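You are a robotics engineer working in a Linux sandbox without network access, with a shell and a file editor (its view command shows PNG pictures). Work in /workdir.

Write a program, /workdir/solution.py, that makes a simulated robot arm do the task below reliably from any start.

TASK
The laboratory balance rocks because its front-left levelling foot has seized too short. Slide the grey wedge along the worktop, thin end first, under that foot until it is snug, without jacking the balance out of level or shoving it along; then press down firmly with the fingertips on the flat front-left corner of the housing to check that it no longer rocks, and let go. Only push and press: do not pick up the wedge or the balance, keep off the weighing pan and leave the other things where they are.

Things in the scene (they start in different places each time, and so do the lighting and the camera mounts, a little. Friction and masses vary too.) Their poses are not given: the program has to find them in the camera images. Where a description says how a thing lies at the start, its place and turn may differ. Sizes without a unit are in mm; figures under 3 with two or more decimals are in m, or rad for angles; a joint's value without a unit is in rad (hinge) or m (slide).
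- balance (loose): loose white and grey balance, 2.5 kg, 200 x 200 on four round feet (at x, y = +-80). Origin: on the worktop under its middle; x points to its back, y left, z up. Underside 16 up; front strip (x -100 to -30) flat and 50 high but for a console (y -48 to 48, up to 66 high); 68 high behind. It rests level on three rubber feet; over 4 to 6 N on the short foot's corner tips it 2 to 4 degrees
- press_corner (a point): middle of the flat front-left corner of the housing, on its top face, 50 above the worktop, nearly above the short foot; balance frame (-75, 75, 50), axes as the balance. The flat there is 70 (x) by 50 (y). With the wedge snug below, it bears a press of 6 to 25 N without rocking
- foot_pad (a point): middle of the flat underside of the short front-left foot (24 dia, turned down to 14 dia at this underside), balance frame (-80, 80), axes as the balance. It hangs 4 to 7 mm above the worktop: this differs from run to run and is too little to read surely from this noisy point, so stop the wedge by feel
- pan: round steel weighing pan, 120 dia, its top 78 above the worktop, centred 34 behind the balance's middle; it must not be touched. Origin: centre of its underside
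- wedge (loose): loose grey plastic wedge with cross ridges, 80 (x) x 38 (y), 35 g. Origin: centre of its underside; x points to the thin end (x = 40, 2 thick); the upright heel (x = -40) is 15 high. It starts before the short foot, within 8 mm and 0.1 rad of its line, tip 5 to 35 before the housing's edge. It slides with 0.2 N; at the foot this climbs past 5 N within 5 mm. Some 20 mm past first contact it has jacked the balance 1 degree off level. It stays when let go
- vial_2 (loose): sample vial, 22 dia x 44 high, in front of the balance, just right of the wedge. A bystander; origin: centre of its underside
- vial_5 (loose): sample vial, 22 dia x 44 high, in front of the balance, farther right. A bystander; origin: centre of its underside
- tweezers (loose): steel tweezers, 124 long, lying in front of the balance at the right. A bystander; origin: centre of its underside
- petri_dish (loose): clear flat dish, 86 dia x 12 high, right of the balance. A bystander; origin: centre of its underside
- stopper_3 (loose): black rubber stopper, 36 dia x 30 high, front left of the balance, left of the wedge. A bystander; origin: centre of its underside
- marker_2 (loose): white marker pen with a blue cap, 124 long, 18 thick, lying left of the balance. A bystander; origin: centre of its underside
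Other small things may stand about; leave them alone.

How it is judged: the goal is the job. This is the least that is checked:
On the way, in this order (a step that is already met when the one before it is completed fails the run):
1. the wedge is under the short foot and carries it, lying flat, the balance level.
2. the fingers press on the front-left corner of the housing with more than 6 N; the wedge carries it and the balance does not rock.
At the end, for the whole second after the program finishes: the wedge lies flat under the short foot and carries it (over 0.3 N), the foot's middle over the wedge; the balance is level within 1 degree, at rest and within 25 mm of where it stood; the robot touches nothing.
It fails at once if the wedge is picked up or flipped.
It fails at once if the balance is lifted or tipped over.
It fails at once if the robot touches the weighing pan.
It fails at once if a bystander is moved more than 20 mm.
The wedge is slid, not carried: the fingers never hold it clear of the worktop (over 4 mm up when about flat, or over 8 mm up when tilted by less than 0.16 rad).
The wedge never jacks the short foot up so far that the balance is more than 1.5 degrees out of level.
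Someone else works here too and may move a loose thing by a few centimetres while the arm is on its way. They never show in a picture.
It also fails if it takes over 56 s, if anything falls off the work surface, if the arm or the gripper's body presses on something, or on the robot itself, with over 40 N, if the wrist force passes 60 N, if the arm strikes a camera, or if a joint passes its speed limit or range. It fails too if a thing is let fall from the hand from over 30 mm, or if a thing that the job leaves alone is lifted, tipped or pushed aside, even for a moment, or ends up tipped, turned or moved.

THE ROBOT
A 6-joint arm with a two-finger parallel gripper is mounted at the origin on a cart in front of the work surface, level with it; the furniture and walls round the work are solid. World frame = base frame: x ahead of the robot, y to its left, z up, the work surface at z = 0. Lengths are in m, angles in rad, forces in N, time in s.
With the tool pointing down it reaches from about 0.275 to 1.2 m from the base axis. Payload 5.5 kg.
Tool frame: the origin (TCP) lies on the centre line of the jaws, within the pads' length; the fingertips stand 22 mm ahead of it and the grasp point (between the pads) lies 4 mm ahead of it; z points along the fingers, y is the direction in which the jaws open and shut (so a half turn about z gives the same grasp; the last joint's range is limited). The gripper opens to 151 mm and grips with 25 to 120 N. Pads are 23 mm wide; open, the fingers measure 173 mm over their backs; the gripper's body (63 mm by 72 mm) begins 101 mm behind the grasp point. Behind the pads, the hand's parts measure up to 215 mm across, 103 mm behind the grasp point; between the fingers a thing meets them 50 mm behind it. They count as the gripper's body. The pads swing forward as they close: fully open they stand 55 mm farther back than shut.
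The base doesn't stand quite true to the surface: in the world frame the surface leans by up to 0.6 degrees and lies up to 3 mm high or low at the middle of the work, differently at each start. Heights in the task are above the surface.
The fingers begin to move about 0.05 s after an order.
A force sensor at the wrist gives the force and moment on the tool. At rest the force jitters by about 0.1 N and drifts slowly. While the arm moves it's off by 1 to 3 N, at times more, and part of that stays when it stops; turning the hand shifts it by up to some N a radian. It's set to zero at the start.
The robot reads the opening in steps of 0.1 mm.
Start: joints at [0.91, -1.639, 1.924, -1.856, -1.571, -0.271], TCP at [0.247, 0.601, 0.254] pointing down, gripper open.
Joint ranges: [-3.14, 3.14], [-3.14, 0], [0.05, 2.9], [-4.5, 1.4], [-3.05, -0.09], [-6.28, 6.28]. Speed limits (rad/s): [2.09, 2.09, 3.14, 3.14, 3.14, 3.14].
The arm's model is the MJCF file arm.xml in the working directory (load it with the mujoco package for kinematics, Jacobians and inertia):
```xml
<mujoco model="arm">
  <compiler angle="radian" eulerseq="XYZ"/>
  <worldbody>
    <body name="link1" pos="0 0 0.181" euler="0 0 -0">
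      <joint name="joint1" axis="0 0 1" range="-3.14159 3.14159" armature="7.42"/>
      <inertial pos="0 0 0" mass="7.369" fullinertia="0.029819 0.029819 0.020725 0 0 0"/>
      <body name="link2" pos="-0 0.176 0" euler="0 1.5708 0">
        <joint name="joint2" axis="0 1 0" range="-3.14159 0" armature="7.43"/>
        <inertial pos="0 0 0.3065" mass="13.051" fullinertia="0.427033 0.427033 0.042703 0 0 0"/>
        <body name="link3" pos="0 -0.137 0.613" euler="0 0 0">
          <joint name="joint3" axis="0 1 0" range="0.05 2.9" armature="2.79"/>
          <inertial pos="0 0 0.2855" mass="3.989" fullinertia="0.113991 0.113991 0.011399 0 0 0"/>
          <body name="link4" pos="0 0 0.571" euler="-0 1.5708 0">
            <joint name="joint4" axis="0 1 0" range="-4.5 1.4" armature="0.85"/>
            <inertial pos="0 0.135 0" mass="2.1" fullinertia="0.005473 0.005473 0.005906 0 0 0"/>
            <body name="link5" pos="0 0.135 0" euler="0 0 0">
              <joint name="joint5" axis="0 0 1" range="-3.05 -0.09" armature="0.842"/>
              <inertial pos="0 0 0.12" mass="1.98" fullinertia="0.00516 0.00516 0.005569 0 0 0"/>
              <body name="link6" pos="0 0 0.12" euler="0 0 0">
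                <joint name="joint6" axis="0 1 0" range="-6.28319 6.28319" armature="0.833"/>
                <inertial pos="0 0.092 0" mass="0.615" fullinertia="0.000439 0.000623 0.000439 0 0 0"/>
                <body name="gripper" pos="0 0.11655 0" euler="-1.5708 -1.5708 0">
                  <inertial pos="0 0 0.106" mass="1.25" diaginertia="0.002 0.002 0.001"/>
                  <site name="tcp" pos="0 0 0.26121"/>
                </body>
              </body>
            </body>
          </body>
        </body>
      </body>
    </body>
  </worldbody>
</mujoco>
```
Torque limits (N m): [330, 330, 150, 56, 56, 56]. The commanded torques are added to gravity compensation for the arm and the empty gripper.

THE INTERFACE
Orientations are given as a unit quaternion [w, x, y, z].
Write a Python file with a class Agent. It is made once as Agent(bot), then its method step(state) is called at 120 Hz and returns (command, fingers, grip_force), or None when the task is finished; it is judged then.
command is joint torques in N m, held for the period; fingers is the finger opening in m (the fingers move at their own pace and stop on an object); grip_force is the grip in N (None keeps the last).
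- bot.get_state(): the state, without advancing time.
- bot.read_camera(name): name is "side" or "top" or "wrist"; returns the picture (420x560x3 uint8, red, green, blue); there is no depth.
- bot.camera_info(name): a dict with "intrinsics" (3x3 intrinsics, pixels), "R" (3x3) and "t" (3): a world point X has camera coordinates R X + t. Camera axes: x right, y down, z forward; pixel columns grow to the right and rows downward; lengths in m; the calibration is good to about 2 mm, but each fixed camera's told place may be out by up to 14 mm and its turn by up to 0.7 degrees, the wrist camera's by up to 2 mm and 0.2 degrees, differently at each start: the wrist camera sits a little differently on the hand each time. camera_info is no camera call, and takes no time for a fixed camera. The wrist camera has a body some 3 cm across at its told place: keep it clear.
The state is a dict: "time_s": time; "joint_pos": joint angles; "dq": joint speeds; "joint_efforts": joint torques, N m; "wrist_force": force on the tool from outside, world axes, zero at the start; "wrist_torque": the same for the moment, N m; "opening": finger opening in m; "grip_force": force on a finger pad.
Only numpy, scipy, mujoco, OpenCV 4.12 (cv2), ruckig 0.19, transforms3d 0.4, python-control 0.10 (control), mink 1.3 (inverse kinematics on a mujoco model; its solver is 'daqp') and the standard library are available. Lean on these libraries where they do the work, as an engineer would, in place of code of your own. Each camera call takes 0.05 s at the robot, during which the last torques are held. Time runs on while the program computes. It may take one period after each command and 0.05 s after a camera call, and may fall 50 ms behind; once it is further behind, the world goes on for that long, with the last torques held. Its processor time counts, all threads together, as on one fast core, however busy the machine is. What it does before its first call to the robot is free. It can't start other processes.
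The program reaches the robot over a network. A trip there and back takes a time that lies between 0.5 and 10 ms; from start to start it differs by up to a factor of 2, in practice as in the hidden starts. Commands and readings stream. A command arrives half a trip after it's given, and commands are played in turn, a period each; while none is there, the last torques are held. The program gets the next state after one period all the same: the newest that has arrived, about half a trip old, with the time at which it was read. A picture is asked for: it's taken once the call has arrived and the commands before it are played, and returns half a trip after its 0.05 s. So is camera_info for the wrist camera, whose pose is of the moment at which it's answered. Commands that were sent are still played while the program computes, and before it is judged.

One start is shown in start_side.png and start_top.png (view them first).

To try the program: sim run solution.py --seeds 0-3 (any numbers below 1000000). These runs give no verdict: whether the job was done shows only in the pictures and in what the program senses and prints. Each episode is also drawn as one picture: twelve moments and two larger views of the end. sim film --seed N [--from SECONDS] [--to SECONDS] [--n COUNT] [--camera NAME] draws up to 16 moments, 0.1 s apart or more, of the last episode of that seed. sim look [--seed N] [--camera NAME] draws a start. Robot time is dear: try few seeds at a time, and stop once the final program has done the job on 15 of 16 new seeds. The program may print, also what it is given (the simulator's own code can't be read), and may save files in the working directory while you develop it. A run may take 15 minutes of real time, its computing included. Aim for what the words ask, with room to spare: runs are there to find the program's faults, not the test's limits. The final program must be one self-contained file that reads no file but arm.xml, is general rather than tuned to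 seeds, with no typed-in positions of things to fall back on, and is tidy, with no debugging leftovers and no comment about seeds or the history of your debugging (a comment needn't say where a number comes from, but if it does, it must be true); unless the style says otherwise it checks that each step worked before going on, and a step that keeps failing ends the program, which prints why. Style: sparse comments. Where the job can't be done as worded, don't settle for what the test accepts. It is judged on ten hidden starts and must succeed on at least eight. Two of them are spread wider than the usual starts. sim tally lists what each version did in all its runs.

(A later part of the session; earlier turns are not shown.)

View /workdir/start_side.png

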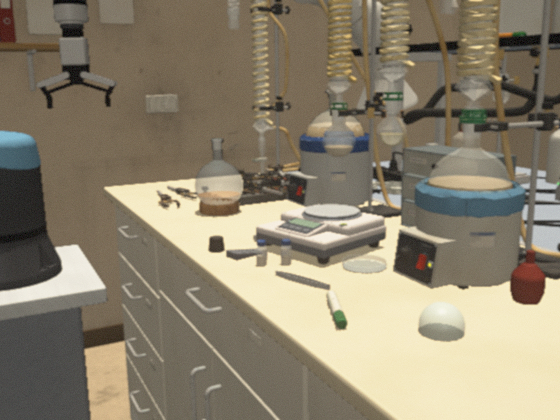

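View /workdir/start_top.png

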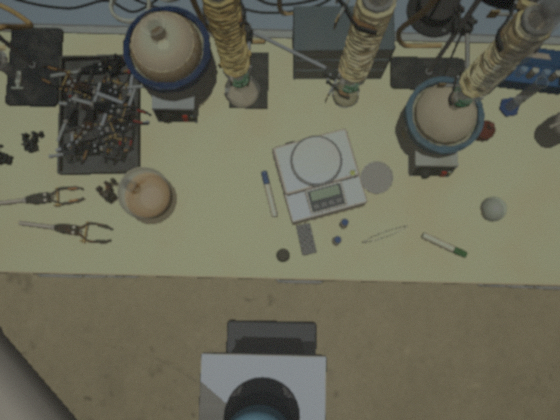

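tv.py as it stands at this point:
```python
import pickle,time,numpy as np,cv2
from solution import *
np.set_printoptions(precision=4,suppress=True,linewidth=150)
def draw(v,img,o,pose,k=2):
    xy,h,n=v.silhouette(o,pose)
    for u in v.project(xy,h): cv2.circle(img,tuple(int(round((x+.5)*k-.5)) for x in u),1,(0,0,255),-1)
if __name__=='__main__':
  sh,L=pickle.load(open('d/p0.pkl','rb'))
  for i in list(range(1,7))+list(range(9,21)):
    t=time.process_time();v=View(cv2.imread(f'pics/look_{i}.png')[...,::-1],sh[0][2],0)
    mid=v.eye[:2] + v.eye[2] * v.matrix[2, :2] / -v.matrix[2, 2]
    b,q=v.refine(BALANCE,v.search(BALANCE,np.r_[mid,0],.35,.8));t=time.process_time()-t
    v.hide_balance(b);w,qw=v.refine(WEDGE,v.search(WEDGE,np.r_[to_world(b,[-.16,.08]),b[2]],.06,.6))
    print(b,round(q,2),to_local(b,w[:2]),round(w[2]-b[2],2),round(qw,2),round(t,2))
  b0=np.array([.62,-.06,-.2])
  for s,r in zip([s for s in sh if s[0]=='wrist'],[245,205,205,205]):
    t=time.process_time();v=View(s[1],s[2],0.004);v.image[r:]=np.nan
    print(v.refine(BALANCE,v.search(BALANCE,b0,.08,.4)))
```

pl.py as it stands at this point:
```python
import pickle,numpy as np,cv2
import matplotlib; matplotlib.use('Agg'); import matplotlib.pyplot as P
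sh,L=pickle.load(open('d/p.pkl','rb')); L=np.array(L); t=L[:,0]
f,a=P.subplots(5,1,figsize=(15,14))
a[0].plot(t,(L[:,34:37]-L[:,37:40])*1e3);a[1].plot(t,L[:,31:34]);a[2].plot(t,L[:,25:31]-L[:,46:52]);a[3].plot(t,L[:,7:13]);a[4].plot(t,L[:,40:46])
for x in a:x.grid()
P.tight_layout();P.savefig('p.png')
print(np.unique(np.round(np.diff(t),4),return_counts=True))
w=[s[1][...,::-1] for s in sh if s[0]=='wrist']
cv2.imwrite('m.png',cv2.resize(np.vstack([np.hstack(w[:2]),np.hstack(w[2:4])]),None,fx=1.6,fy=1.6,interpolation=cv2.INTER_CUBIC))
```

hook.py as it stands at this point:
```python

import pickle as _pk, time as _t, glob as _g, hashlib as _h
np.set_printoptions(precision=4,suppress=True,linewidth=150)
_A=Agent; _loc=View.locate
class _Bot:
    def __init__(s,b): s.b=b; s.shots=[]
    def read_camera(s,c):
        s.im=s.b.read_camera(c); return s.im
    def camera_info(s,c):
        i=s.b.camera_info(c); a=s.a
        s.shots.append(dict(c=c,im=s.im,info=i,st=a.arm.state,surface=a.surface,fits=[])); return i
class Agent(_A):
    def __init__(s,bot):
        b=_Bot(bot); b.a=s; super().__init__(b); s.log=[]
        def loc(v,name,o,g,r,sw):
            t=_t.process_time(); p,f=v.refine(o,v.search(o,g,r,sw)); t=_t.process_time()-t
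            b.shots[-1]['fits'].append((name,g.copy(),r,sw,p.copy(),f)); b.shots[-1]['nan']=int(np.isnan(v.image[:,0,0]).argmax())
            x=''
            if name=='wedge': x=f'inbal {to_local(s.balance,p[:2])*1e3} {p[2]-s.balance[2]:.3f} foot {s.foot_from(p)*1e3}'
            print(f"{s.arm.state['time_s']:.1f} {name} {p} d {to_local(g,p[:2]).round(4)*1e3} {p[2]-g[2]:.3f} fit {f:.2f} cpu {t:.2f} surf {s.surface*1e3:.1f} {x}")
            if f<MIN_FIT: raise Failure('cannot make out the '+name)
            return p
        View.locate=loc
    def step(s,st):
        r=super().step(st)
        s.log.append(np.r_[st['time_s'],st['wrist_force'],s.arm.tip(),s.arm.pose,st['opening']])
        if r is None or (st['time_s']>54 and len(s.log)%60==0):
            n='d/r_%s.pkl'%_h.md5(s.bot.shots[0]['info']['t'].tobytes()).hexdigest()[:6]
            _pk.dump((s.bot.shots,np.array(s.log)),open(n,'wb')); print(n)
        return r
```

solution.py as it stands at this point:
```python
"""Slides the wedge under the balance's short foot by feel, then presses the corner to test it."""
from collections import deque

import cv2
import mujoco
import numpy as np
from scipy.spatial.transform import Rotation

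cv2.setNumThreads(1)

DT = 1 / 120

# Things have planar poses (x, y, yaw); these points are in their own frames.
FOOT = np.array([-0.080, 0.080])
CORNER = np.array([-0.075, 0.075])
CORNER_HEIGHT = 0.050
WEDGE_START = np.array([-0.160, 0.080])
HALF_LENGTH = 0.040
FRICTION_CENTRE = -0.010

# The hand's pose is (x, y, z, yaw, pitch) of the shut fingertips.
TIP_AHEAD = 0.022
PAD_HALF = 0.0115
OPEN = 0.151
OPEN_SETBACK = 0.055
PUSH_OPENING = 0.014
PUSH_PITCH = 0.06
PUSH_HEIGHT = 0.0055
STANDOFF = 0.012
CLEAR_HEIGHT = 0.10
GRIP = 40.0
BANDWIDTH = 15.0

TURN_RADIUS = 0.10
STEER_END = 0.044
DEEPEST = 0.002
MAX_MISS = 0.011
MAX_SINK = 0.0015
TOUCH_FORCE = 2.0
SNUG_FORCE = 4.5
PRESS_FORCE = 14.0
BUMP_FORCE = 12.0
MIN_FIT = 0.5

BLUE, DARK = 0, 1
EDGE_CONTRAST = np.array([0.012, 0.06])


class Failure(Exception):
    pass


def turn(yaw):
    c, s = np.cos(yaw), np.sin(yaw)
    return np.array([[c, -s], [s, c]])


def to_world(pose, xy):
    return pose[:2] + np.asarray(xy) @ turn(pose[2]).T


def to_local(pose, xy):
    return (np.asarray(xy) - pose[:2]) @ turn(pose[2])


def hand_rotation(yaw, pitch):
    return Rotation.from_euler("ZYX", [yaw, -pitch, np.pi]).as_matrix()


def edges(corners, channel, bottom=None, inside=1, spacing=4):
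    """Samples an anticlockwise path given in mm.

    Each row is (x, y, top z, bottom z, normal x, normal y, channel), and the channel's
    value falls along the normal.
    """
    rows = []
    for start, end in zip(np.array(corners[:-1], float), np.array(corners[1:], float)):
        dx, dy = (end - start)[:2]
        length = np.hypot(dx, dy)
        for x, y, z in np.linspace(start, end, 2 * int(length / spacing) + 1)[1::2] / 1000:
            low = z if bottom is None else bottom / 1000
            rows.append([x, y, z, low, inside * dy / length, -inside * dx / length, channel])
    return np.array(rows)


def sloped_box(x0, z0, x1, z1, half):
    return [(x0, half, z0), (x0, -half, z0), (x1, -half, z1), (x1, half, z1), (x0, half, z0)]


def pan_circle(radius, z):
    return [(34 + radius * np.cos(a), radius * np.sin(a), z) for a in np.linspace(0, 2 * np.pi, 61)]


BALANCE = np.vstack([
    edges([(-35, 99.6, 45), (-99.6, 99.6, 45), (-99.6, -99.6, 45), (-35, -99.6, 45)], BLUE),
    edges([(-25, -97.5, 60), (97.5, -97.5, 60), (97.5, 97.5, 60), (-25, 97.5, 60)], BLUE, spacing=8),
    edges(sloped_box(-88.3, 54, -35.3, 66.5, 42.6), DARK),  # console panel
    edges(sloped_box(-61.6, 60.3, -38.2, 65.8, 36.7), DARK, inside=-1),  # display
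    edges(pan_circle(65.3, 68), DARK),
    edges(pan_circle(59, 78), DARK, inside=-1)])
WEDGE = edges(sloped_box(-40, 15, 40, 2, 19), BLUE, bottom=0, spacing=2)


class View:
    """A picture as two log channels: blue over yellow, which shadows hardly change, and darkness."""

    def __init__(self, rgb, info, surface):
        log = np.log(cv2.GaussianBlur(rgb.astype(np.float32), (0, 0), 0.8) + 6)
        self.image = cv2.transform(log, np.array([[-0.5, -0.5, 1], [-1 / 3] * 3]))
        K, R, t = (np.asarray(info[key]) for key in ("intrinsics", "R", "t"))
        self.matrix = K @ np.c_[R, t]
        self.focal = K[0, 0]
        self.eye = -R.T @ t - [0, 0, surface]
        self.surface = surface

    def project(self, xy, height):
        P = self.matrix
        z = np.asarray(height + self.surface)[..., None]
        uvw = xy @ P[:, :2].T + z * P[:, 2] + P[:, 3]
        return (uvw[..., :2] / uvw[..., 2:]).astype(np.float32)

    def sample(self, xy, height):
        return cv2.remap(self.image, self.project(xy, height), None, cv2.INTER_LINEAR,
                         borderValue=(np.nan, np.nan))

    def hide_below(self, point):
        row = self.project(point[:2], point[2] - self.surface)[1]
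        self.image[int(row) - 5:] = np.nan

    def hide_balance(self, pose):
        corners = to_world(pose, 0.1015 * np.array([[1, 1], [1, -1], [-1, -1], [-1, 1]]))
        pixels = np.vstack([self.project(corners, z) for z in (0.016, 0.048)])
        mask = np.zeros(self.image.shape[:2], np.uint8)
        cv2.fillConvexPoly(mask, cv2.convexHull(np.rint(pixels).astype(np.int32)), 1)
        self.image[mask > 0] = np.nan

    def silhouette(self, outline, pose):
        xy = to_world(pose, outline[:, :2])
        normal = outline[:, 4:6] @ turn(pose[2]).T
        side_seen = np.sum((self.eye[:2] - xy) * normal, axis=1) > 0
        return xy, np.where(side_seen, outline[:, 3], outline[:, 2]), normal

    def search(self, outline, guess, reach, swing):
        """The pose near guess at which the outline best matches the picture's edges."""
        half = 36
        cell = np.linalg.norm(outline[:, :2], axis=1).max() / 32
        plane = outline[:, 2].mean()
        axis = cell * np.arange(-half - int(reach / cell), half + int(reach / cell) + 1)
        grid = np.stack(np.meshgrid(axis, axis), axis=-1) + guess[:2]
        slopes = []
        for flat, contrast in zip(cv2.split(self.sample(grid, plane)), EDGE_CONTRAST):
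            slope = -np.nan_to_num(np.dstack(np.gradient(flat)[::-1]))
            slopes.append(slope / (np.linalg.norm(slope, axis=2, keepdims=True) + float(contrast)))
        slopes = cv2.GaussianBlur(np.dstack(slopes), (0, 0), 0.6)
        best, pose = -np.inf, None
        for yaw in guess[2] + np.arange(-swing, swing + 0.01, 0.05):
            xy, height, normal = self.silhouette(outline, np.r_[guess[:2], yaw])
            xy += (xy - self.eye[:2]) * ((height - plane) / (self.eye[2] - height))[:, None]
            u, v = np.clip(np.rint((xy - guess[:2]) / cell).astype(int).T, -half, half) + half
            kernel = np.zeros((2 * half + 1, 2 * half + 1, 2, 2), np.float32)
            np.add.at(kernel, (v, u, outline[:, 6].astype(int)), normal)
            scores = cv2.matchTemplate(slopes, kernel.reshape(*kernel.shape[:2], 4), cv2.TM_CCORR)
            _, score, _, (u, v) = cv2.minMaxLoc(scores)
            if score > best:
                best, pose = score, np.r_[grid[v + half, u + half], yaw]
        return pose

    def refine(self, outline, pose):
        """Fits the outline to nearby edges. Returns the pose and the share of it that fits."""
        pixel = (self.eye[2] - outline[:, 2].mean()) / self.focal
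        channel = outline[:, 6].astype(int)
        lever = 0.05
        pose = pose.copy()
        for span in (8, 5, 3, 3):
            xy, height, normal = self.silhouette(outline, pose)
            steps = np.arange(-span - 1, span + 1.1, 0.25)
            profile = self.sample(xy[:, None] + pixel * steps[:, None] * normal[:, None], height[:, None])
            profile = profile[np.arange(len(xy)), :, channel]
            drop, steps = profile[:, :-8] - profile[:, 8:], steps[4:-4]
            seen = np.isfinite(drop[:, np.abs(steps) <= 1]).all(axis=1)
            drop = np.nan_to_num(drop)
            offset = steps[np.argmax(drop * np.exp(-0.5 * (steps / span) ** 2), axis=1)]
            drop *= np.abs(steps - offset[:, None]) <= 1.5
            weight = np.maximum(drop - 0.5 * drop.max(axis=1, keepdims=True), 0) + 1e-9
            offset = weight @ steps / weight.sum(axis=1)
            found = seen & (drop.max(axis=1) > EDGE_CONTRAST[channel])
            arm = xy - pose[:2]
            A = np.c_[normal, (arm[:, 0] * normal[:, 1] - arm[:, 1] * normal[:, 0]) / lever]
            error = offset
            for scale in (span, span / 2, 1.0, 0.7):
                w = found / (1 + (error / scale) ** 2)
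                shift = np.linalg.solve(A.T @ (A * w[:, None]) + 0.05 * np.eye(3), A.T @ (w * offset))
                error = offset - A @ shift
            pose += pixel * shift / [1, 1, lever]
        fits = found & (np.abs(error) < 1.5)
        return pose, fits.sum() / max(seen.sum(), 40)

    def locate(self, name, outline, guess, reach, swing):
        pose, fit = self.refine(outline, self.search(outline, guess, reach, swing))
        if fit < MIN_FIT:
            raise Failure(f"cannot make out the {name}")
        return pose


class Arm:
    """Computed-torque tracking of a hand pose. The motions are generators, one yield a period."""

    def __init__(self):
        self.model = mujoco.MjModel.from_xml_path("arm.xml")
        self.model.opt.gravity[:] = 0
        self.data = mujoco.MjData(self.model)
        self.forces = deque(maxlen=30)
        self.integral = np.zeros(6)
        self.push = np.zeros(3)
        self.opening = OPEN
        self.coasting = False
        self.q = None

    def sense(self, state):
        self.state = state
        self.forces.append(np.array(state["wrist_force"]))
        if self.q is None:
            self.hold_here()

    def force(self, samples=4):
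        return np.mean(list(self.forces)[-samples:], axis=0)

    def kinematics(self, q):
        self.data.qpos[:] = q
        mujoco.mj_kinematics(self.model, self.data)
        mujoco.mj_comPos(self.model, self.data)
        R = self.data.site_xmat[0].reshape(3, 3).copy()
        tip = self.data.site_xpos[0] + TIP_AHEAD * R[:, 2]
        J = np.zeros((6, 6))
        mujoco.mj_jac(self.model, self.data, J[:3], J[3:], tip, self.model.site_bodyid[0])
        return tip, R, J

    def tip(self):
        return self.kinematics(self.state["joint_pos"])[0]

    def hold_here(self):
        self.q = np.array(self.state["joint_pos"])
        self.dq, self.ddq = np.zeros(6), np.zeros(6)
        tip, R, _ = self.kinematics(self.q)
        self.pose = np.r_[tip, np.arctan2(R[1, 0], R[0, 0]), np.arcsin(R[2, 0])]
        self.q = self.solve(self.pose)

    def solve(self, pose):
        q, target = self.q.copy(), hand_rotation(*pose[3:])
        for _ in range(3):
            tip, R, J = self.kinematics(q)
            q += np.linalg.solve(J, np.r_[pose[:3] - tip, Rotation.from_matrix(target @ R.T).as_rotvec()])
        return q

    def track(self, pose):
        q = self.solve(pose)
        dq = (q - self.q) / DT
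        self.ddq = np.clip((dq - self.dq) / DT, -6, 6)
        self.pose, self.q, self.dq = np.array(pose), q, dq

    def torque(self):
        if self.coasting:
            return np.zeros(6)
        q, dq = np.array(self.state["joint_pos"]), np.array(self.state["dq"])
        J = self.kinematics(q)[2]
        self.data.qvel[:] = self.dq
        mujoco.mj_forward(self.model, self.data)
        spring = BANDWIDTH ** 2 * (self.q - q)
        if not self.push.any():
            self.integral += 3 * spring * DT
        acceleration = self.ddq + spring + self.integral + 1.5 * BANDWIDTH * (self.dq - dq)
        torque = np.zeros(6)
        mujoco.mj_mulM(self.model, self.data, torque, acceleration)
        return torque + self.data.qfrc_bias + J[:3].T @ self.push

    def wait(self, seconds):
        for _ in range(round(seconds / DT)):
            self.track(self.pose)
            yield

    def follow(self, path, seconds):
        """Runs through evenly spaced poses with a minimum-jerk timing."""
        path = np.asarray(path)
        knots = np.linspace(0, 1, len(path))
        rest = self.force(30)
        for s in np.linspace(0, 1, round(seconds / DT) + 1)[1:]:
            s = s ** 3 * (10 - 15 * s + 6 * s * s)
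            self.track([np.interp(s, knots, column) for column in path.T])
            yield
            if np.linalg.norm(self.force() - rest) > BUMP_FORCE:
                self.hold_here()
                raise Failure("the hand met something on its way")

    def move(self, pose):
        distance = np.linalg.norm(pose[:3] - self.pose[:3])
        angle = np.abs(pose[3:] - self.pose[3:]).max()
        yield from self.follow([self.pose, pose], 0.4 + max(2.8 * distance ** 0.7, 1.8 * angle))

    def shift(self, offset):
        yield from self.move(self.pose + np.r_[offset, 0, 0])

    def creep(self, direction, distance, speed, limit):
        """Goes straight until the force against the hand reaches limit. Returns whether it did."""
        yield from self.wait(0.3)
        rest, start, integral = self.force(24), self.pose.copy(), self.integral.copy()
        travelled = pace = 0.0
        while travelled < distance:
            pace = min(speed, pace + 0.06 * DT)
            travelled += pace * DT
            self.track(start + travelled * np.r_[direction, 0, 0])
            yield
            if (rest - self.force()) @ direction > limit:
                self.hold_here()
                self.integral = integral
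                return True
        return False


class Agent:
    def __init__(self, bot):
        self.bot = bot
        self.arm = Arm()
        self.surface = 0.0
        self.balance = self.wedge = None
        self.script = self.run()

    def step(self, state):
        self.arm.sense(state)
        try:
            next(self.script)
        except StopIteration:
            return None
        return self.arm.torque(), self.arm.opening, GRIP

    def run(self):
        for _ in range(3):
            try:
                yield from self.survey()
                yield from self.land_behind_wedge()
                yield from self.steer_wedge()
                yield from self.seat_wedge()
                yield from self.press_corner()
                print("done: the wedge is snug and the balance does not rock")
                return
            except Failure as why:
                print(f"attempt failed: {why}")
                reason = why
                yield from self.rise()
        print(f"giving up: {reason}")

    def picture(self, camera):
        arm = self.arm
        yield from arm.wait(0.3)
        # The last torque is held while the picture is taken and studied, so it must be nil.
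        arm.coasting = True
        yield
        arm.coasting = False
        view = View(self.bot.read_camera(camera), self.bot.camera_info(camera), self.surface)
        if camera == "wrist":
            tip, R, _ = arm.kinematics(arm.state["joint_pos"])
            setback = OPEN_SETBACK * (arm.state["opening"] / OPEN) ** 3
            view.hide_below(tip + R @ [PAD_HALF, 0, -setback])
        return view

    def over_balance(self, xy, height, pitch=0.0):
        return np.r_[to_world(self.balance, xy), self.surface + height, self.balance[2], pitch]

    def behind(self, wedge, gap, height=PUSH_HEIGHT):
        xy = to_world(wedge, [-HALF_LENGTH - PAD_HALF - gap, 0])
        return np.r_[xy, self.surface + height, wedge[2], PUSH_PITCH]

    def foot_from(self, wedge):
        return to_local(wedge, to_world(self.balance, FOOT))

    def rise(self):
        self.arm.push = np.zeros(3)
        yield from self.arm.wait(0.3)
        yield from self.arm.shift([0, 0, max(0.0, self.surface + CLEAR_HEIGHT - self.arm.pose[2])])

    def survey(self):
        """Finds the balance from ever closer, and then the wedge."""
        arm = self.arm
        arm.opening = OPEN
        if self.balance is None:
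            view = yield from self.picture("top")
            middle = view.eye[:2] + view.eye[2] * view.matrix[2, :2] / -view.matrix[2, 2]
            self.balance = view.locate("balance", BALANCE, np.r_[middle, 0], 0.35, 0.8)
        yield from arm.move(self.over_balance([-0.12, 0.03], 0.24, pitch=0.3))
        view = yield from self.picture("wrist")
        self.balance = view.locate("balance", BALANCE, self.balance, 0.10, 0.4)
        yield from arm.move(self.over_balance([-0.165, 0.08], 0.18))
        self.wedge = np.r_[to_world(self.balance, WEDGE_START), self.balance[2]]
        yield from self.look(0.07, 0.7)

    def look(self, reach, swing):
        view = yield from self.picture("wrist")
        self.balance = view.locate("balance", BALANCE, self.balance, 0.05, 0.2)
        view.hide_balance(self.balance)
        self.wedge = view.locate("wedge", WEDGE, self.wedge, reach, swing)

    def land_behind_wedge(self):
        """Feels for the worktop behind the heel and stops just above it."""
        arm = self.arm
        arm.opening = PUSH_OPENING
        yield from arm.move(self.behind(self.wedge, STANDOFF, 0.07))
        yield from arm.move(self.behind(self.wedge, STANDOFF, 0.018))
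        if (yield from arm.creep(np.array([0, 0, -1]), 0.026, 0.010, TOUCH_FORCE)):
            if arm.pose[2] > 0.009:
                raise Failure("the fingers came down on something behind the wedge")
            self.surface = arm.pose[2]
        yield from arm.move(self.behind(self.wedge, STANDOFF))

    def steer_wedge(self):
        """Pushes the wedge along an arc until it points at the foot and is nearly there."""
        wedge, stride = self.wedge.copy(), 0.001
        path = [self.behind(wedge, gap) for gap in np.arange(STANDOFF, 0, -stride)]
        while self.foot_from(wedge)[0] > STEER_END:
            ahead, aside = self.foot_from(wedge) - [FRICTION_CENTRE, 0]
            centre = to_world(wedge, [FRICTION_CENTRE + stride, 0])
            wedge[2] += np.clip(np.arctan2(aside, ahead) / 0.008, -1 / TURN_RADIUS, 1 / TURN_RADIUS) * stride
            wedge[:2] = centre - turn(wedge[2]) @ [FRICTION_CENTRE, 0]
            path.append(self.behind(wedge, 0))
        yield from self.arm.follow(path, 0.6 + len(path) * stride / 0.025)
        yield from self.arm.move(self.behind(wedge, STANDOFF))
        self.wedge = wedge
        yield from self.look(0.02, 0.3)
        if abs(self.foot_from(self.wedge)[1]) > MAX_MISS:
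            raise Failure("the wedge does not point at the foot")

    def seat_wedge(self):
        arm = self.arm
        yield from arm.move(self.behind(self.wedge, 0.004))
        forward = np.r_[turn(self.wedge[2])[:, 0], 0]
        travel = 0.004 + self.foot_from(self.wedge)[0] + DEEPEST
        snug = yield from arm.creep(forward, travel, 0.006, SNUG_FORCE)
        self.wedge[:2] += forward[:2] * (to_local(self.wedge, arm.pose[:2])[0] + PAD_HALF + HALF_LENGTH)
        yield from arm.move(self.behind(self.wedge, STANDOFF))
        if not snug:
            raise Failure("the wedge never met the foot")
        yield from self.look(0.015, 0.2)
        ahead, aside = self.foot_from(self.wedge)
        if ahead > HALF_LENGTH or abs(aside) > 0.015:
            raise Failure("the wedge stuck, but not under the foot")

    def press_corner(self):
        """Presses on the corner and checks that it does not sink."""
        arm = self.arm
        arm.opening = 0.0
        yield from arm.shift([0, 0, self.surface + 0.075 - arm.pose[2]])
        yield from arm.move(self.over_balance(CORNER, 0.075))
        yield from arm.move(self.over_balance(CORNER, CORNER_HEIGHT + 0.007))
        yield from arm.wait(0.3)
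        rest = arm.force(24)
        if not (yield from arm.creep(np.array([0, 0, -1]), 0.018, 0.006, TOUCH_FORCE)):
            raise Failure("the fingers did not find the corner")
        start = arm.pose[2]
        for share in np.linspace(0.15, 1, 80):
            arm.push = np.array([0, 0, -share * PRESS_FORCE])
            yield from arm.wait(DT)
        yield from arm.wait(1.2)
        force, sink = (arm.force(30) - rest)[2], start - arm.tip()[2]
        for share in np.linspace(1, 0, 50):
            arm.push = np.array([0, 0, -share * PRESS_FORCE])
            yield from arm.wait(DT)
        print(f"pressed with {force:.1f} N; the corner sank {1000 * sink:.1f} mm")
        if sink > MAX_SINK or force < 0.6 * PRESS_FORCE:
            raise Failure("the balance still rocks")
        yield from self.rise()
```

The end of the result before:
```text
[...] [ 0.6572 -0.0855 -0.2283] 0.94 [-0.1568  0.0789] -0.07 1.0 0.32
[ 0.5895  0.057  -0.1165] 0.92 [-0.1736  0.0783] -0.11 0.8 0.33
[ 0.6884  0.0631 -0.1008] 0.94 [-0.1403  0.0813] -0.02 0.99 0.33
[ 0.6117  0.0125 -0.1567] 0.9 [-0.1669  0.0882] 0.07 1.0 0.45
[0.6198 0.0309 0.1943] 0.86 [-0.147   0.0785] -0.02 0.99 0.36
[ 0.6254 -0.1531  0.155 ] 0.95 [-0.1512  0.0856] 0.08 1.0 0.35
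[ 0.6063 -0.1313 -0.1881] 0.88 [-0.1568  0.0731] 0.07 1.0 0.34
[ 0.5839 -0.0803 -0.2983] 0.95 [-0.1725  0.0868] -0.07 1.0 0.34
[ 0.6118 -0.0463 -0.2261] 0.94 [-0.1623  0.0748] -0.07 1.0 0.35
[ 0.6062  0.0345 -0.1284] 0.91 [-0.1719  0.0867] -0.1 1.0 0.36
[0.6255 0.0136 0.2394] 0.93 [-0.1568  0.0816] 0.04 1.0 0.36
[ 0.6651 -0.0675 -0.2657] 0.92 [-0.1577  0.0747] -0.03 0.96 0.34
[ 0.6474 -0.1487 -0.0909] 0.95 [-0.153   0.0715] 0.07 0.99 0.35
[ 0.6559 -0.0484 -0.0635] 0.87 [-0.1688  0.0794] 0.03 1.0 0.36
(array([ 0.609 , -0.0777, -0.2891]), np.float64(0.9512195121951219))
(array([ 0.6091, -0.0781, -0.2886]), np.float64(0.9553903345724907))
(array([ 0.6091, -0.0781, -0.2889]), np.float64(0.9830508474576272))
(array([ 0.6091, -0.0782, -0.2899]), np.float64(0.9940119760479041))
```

```bash
cd /workdir; cat solution.py hook.py > dev.py; sim run dev.py --seeds 0
cat > pl.py <<'E'
import pickle,numpy as np,cv2,sys
from tv import *
import matplotlib; matplotlib.use('Agg'); import matplotlib.pyplot as P
sh,L=pickle.load(open(f'd/r_{sys.argv[1]}.pkl','rb')); t=L[:,0]
f,a=P.subplots(3,1,figsize=(16,11),sharex=True)
a[0].plot(t,L[:,1:4]);a[1].plot(t,(L[:,4:7]-L[:,7:10])*1e3);a[2].plot(t,L[:,6]*1e3);a[2].set_ylim(-10,110)
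for x in a:x.grid()
P.tight_layout();P.savefig('p.png')
out=[]
for s in sh[1:]:
    v=View(s['im'],s['info'],s['surface']);im=cv2.resize(s['im'][...,::-1],None,fx=2,fy=2)
    for n,g,r,sw,p,f in s['fits']: draw(v,im,BALANCE if n=='balance' else WEDGE,p)
    cv2.line(im,(0,2*s['nan']),(1120,2*s['nan']),(255,0,0));out.append(im[:560,100:1020])
if len(out)%2: out.append(out[0]*0)
cv2.imwrite('m.png',np.vstack([np.hstack(out[i:i+2]) for i in range(0,len(out),2)]))
E
python pl.py $(ls -t d/r_* | head -1 | cut -c5-10)
```

View /workdir/p.png

View /workdir/m.png

```text
seed 0: ran (28.17 s, 0.48 s of it while the program computed)
  peaks (forces smoothed over 0.04 s; joint_speed as a share of its limit): {'wrist_N': 9.65, 'joint_speed': 0.46}
  printed:
    0.3 balance [ 0.6169 -0.0792 -0.2998] d [ 68.1 -43.5] -0.300 fit 0.94 cpu 0.42 surf 0.0 
    4.0 balance [ 0.6087 -0.0779 -0.2887] d [-8.3 -1.1] 0.011 fit 0.96 cpu 0.08 surf 0.0 
    5.3 balance [ 0.6087 -0.0785 -0.2898] d [ 0.2 -0.6] -0.001 fit 0.98 cpu 0.05 surf 0.0 
    5.3 wedge [ 0.489   0.0485 -0.2399] d [9.2 7. ] 0.049 fit 1.00 cpu 0.26 surf 0.0 inbal [-151.0463   87.4893] 0.050 foot [ 70.5845 -11.0227]
    attempt failed: the hand met something on its way
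    11.9 balance [ 0.6084 -0.0775 -0.2888] d [-0.6  0.9] 0.001 fit 0.98 cpu 0.12 surf 3.5 
    13.2 balance [ 0.6089 -0.0777 -0.2889] d [ 0.6 -0.1] -0.000 fit 0.98 cpu 0.05 surf 3.5 
    13.2 wedge [ 0.4895  0.0482 -0.2402] d [10.2  6.6] 0.049 fit 1.00 cpu 0.21 surf 3.5 inbal [-150.3771   86.6843] 0.049 foot [ 69.9677 -10.1062]
    attempt failed: the hand met something on its way
    20.1 balance [ 0.6085 -0.0776 -0.2887] d [-0.5  0. ] 0.000 fit 0.98 cpu 0.11 surf 3.5 
    21.4 balance [ 0.609  -0.0777 -0.2888] d [ 0.5 -0. ] -0.000 fit 0.98 cpu 0.05 surf 3.5 
    21.4 wedge [ 0.4895  0.0482 -0.2395] d [10.1  6.7] 0.049 fit 1.00 cpu 0.19 surf 3.5 inbal [-150.3708   86.6784] 0.049 foot [ 69.9559 -10.1402]
    attempt failed: the hand met something on its way
    giving up: the hand met something on its way
    d/r_549c50.pkl
seed 0 drawn, picture: /workdir/pics/film_4_0.png
1 run
```

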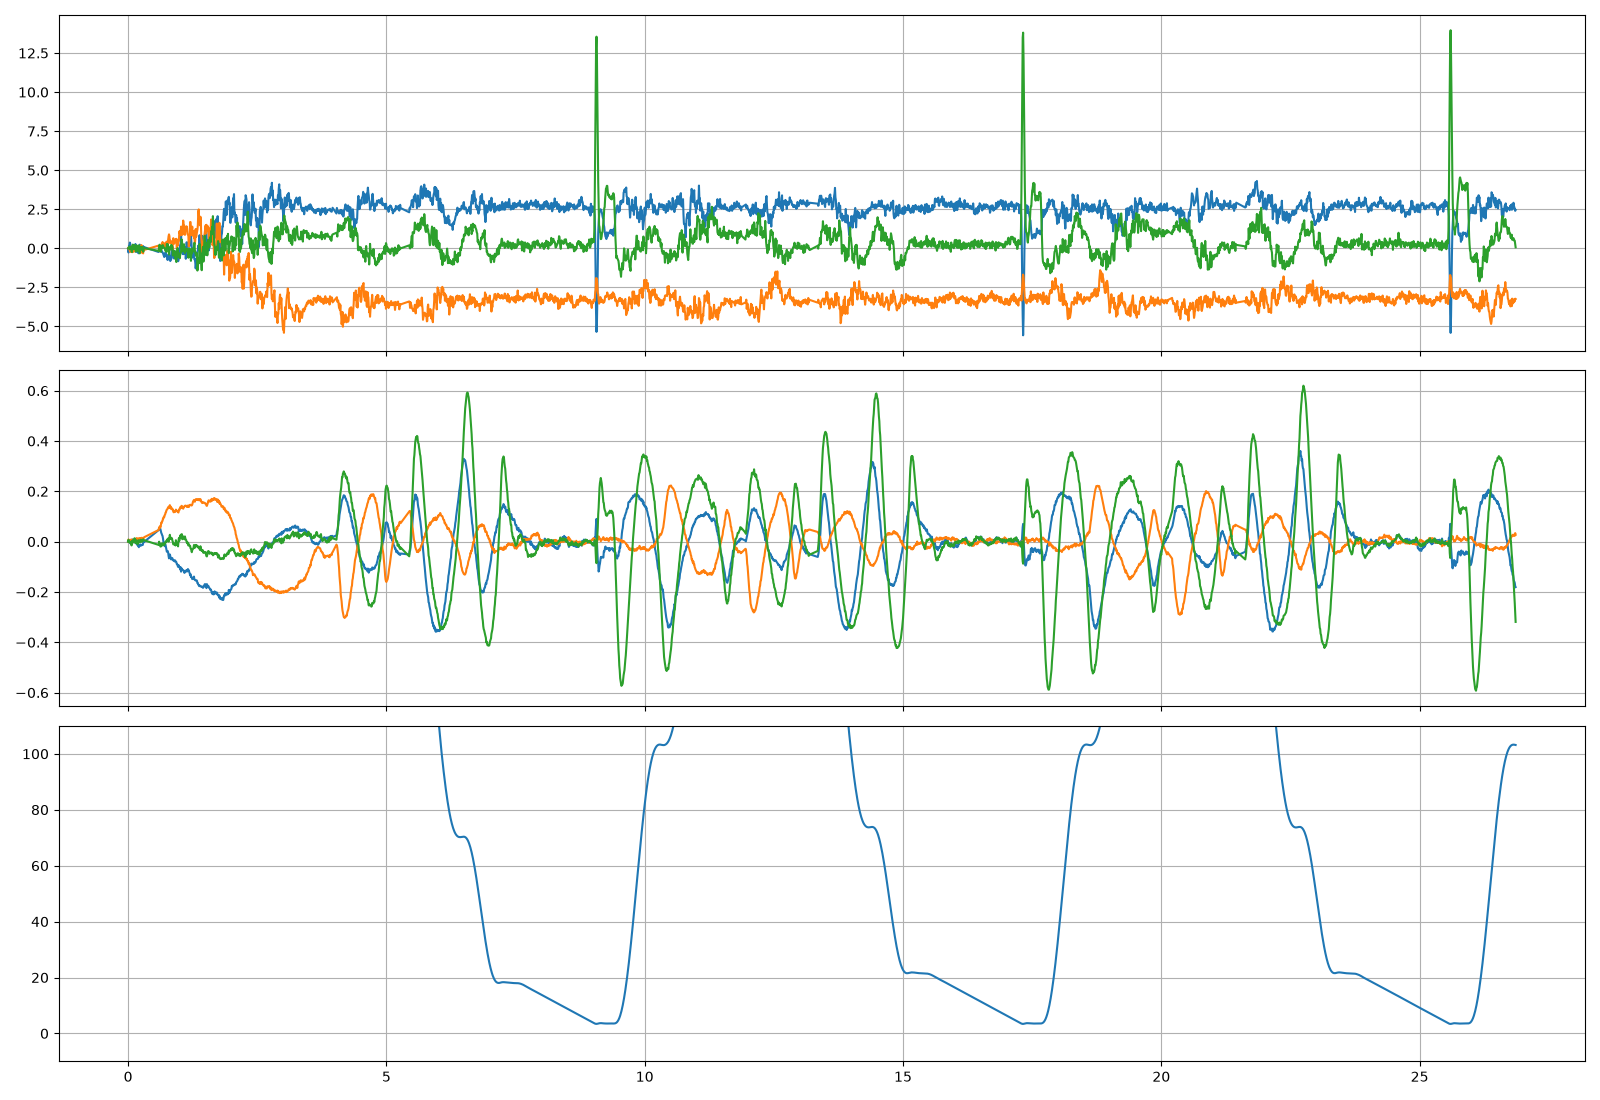

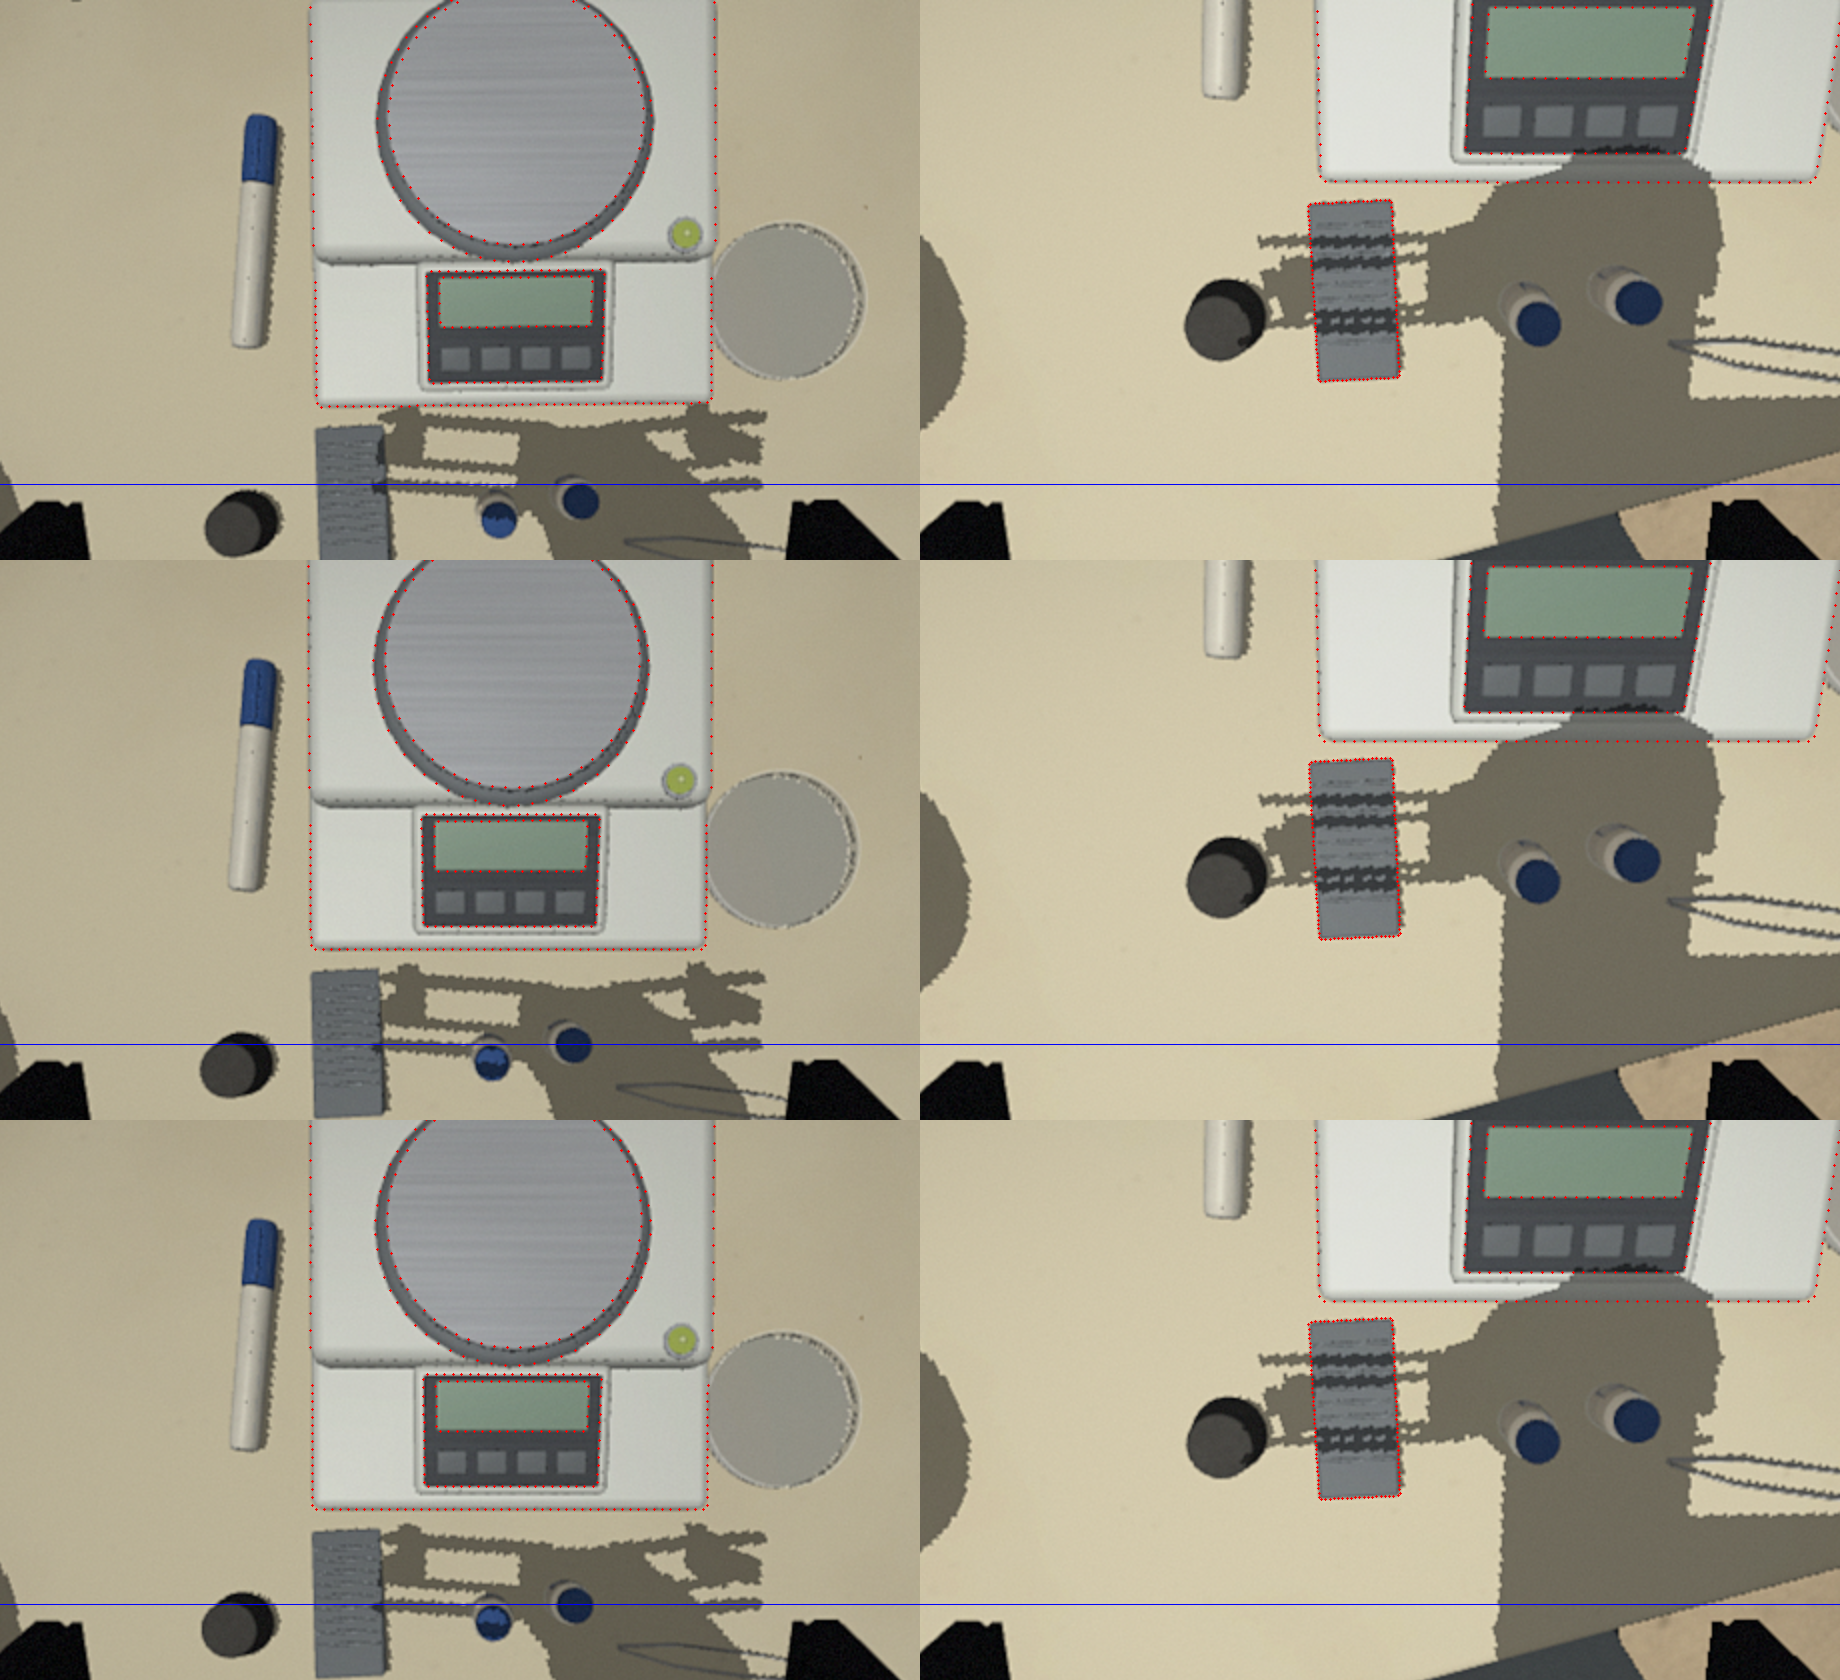

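```bash
cd /workdir; python - <<'E'
s=open('solution.py').read()
s=s.replace("""                self.integral = integral
                return True""","""                self.integral = integral
                yield from self.wait(0.15)
                return True""")
s=s.replace("STANDOFF, 0.018))","STANDOFF, 0.010))").replace("0.026, 0.010, TOUCH_FORCE","0.017, 0.005, TOUCH_FORCE").replace("arm.pose[2] > 0.009","arm.pose[2] > 0.008")
s=s.replace("CORNER_HEIGHT + 0.007","CORNER_HEIGHT + 0.006").replace("0.018, 0.006, TOUCH_FORCE","0.014, 0.004, TOUCH_FORCE")
open('solution.py','w').write(s)
s=open('hook.py').read()
s=s.replace("            if f<MIN_FIT","""            if len(b.shots)==1:
                v.hide_balance(p); w,qw=v.refine(WEDGE,v.search(WEDGE,np.r_[to_world(p,[-.16,.08]),p[2]],.03,.2)); print('   top wedge inbal',to_local(p,w[:2])*1e3,round(w[2]-p[2],3))
            if f<MIN_FIT""")
open('hook.py','w').write(s)
E
cat solution.py hook.py > dev.py; sim run dev.py --seeds 0;python pl.py $(ls -t d/r_* | head -1 | cut -c5-10)
```

View /workdir/p.png

View /workdir/m.png

```text
seed 0: ran (28.23 s, 0.3 s of it while the program computed)
  peaks (forces smoothed over 0.04 s; joint_speed as a share of its limit): {'wrist_N': 13.39, 'joint_speed': 0.46}
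  printed:
    0.3 balance [ 0.6169 -0.0792 -0.2998] d [ 68.1 -43.5] -0.300 fit 0.94 cpu 0.38 surf 0.0 
       top wedge inbal [-150.5773   87.0834] 0.05
    4.0 balance [ 0.6087 -0.0779 -0.2887] d [-8.3 -1.1] 0.011 fit 0.96 cpu 0.08 surf 0.0 
    5.3 balance [ 0.6087 -0.0785 -0.2898] d [ 0.2 -0.6] -0.001 fit 0.98 cpu 0.06 surf 0.0 
    5.3 wedge [ 0.489   0.0485 -0.2399] d [9.2 7. ] 0.049 fit 1.00 cpu 0.30 surf 0.0 inbal [-151.0463   87.4893] 0.050 foot [ 70.5845 -11.0227]
    12.6 balance [ 0.6073 -0.0776 -0.2889] d [-1.6  0.5] 0.001 fit 0.62 cpu 0.06 surf 3.5 
    12.6 wedge [ 0.5147  0.0366 -0.3836] d [ 0.3 -1.2] 0.005 fit 1.00 cpu 0.07 surf 3.5 inbal [-121.3715   83.0993] -0.095 foot [41.4792  0.8272]
    18.8 balance [ 0.6091 -0.0781 -0.2891] d [1.8 0. ] -0.000 fit 0.86 cpu 0.04 surf 3.5 
    18.8 wedge [ 0.5344  0.0291 -0.3745] d [0.2 0.4] 0.009 fit 0.98 cpu 0.04 surf 3.5 inbal [-102.1204   81.4717] -0.085 foot [22.1653  0.4193]
    pressed with 13.1 N; the corner sank 0.2 mm
    done: the wedge is snug and the balance does not rock
    d/r_549c50.pkl
seed 0 drawn, picture: /workdir/pics/film_5_0.png
1 run
```

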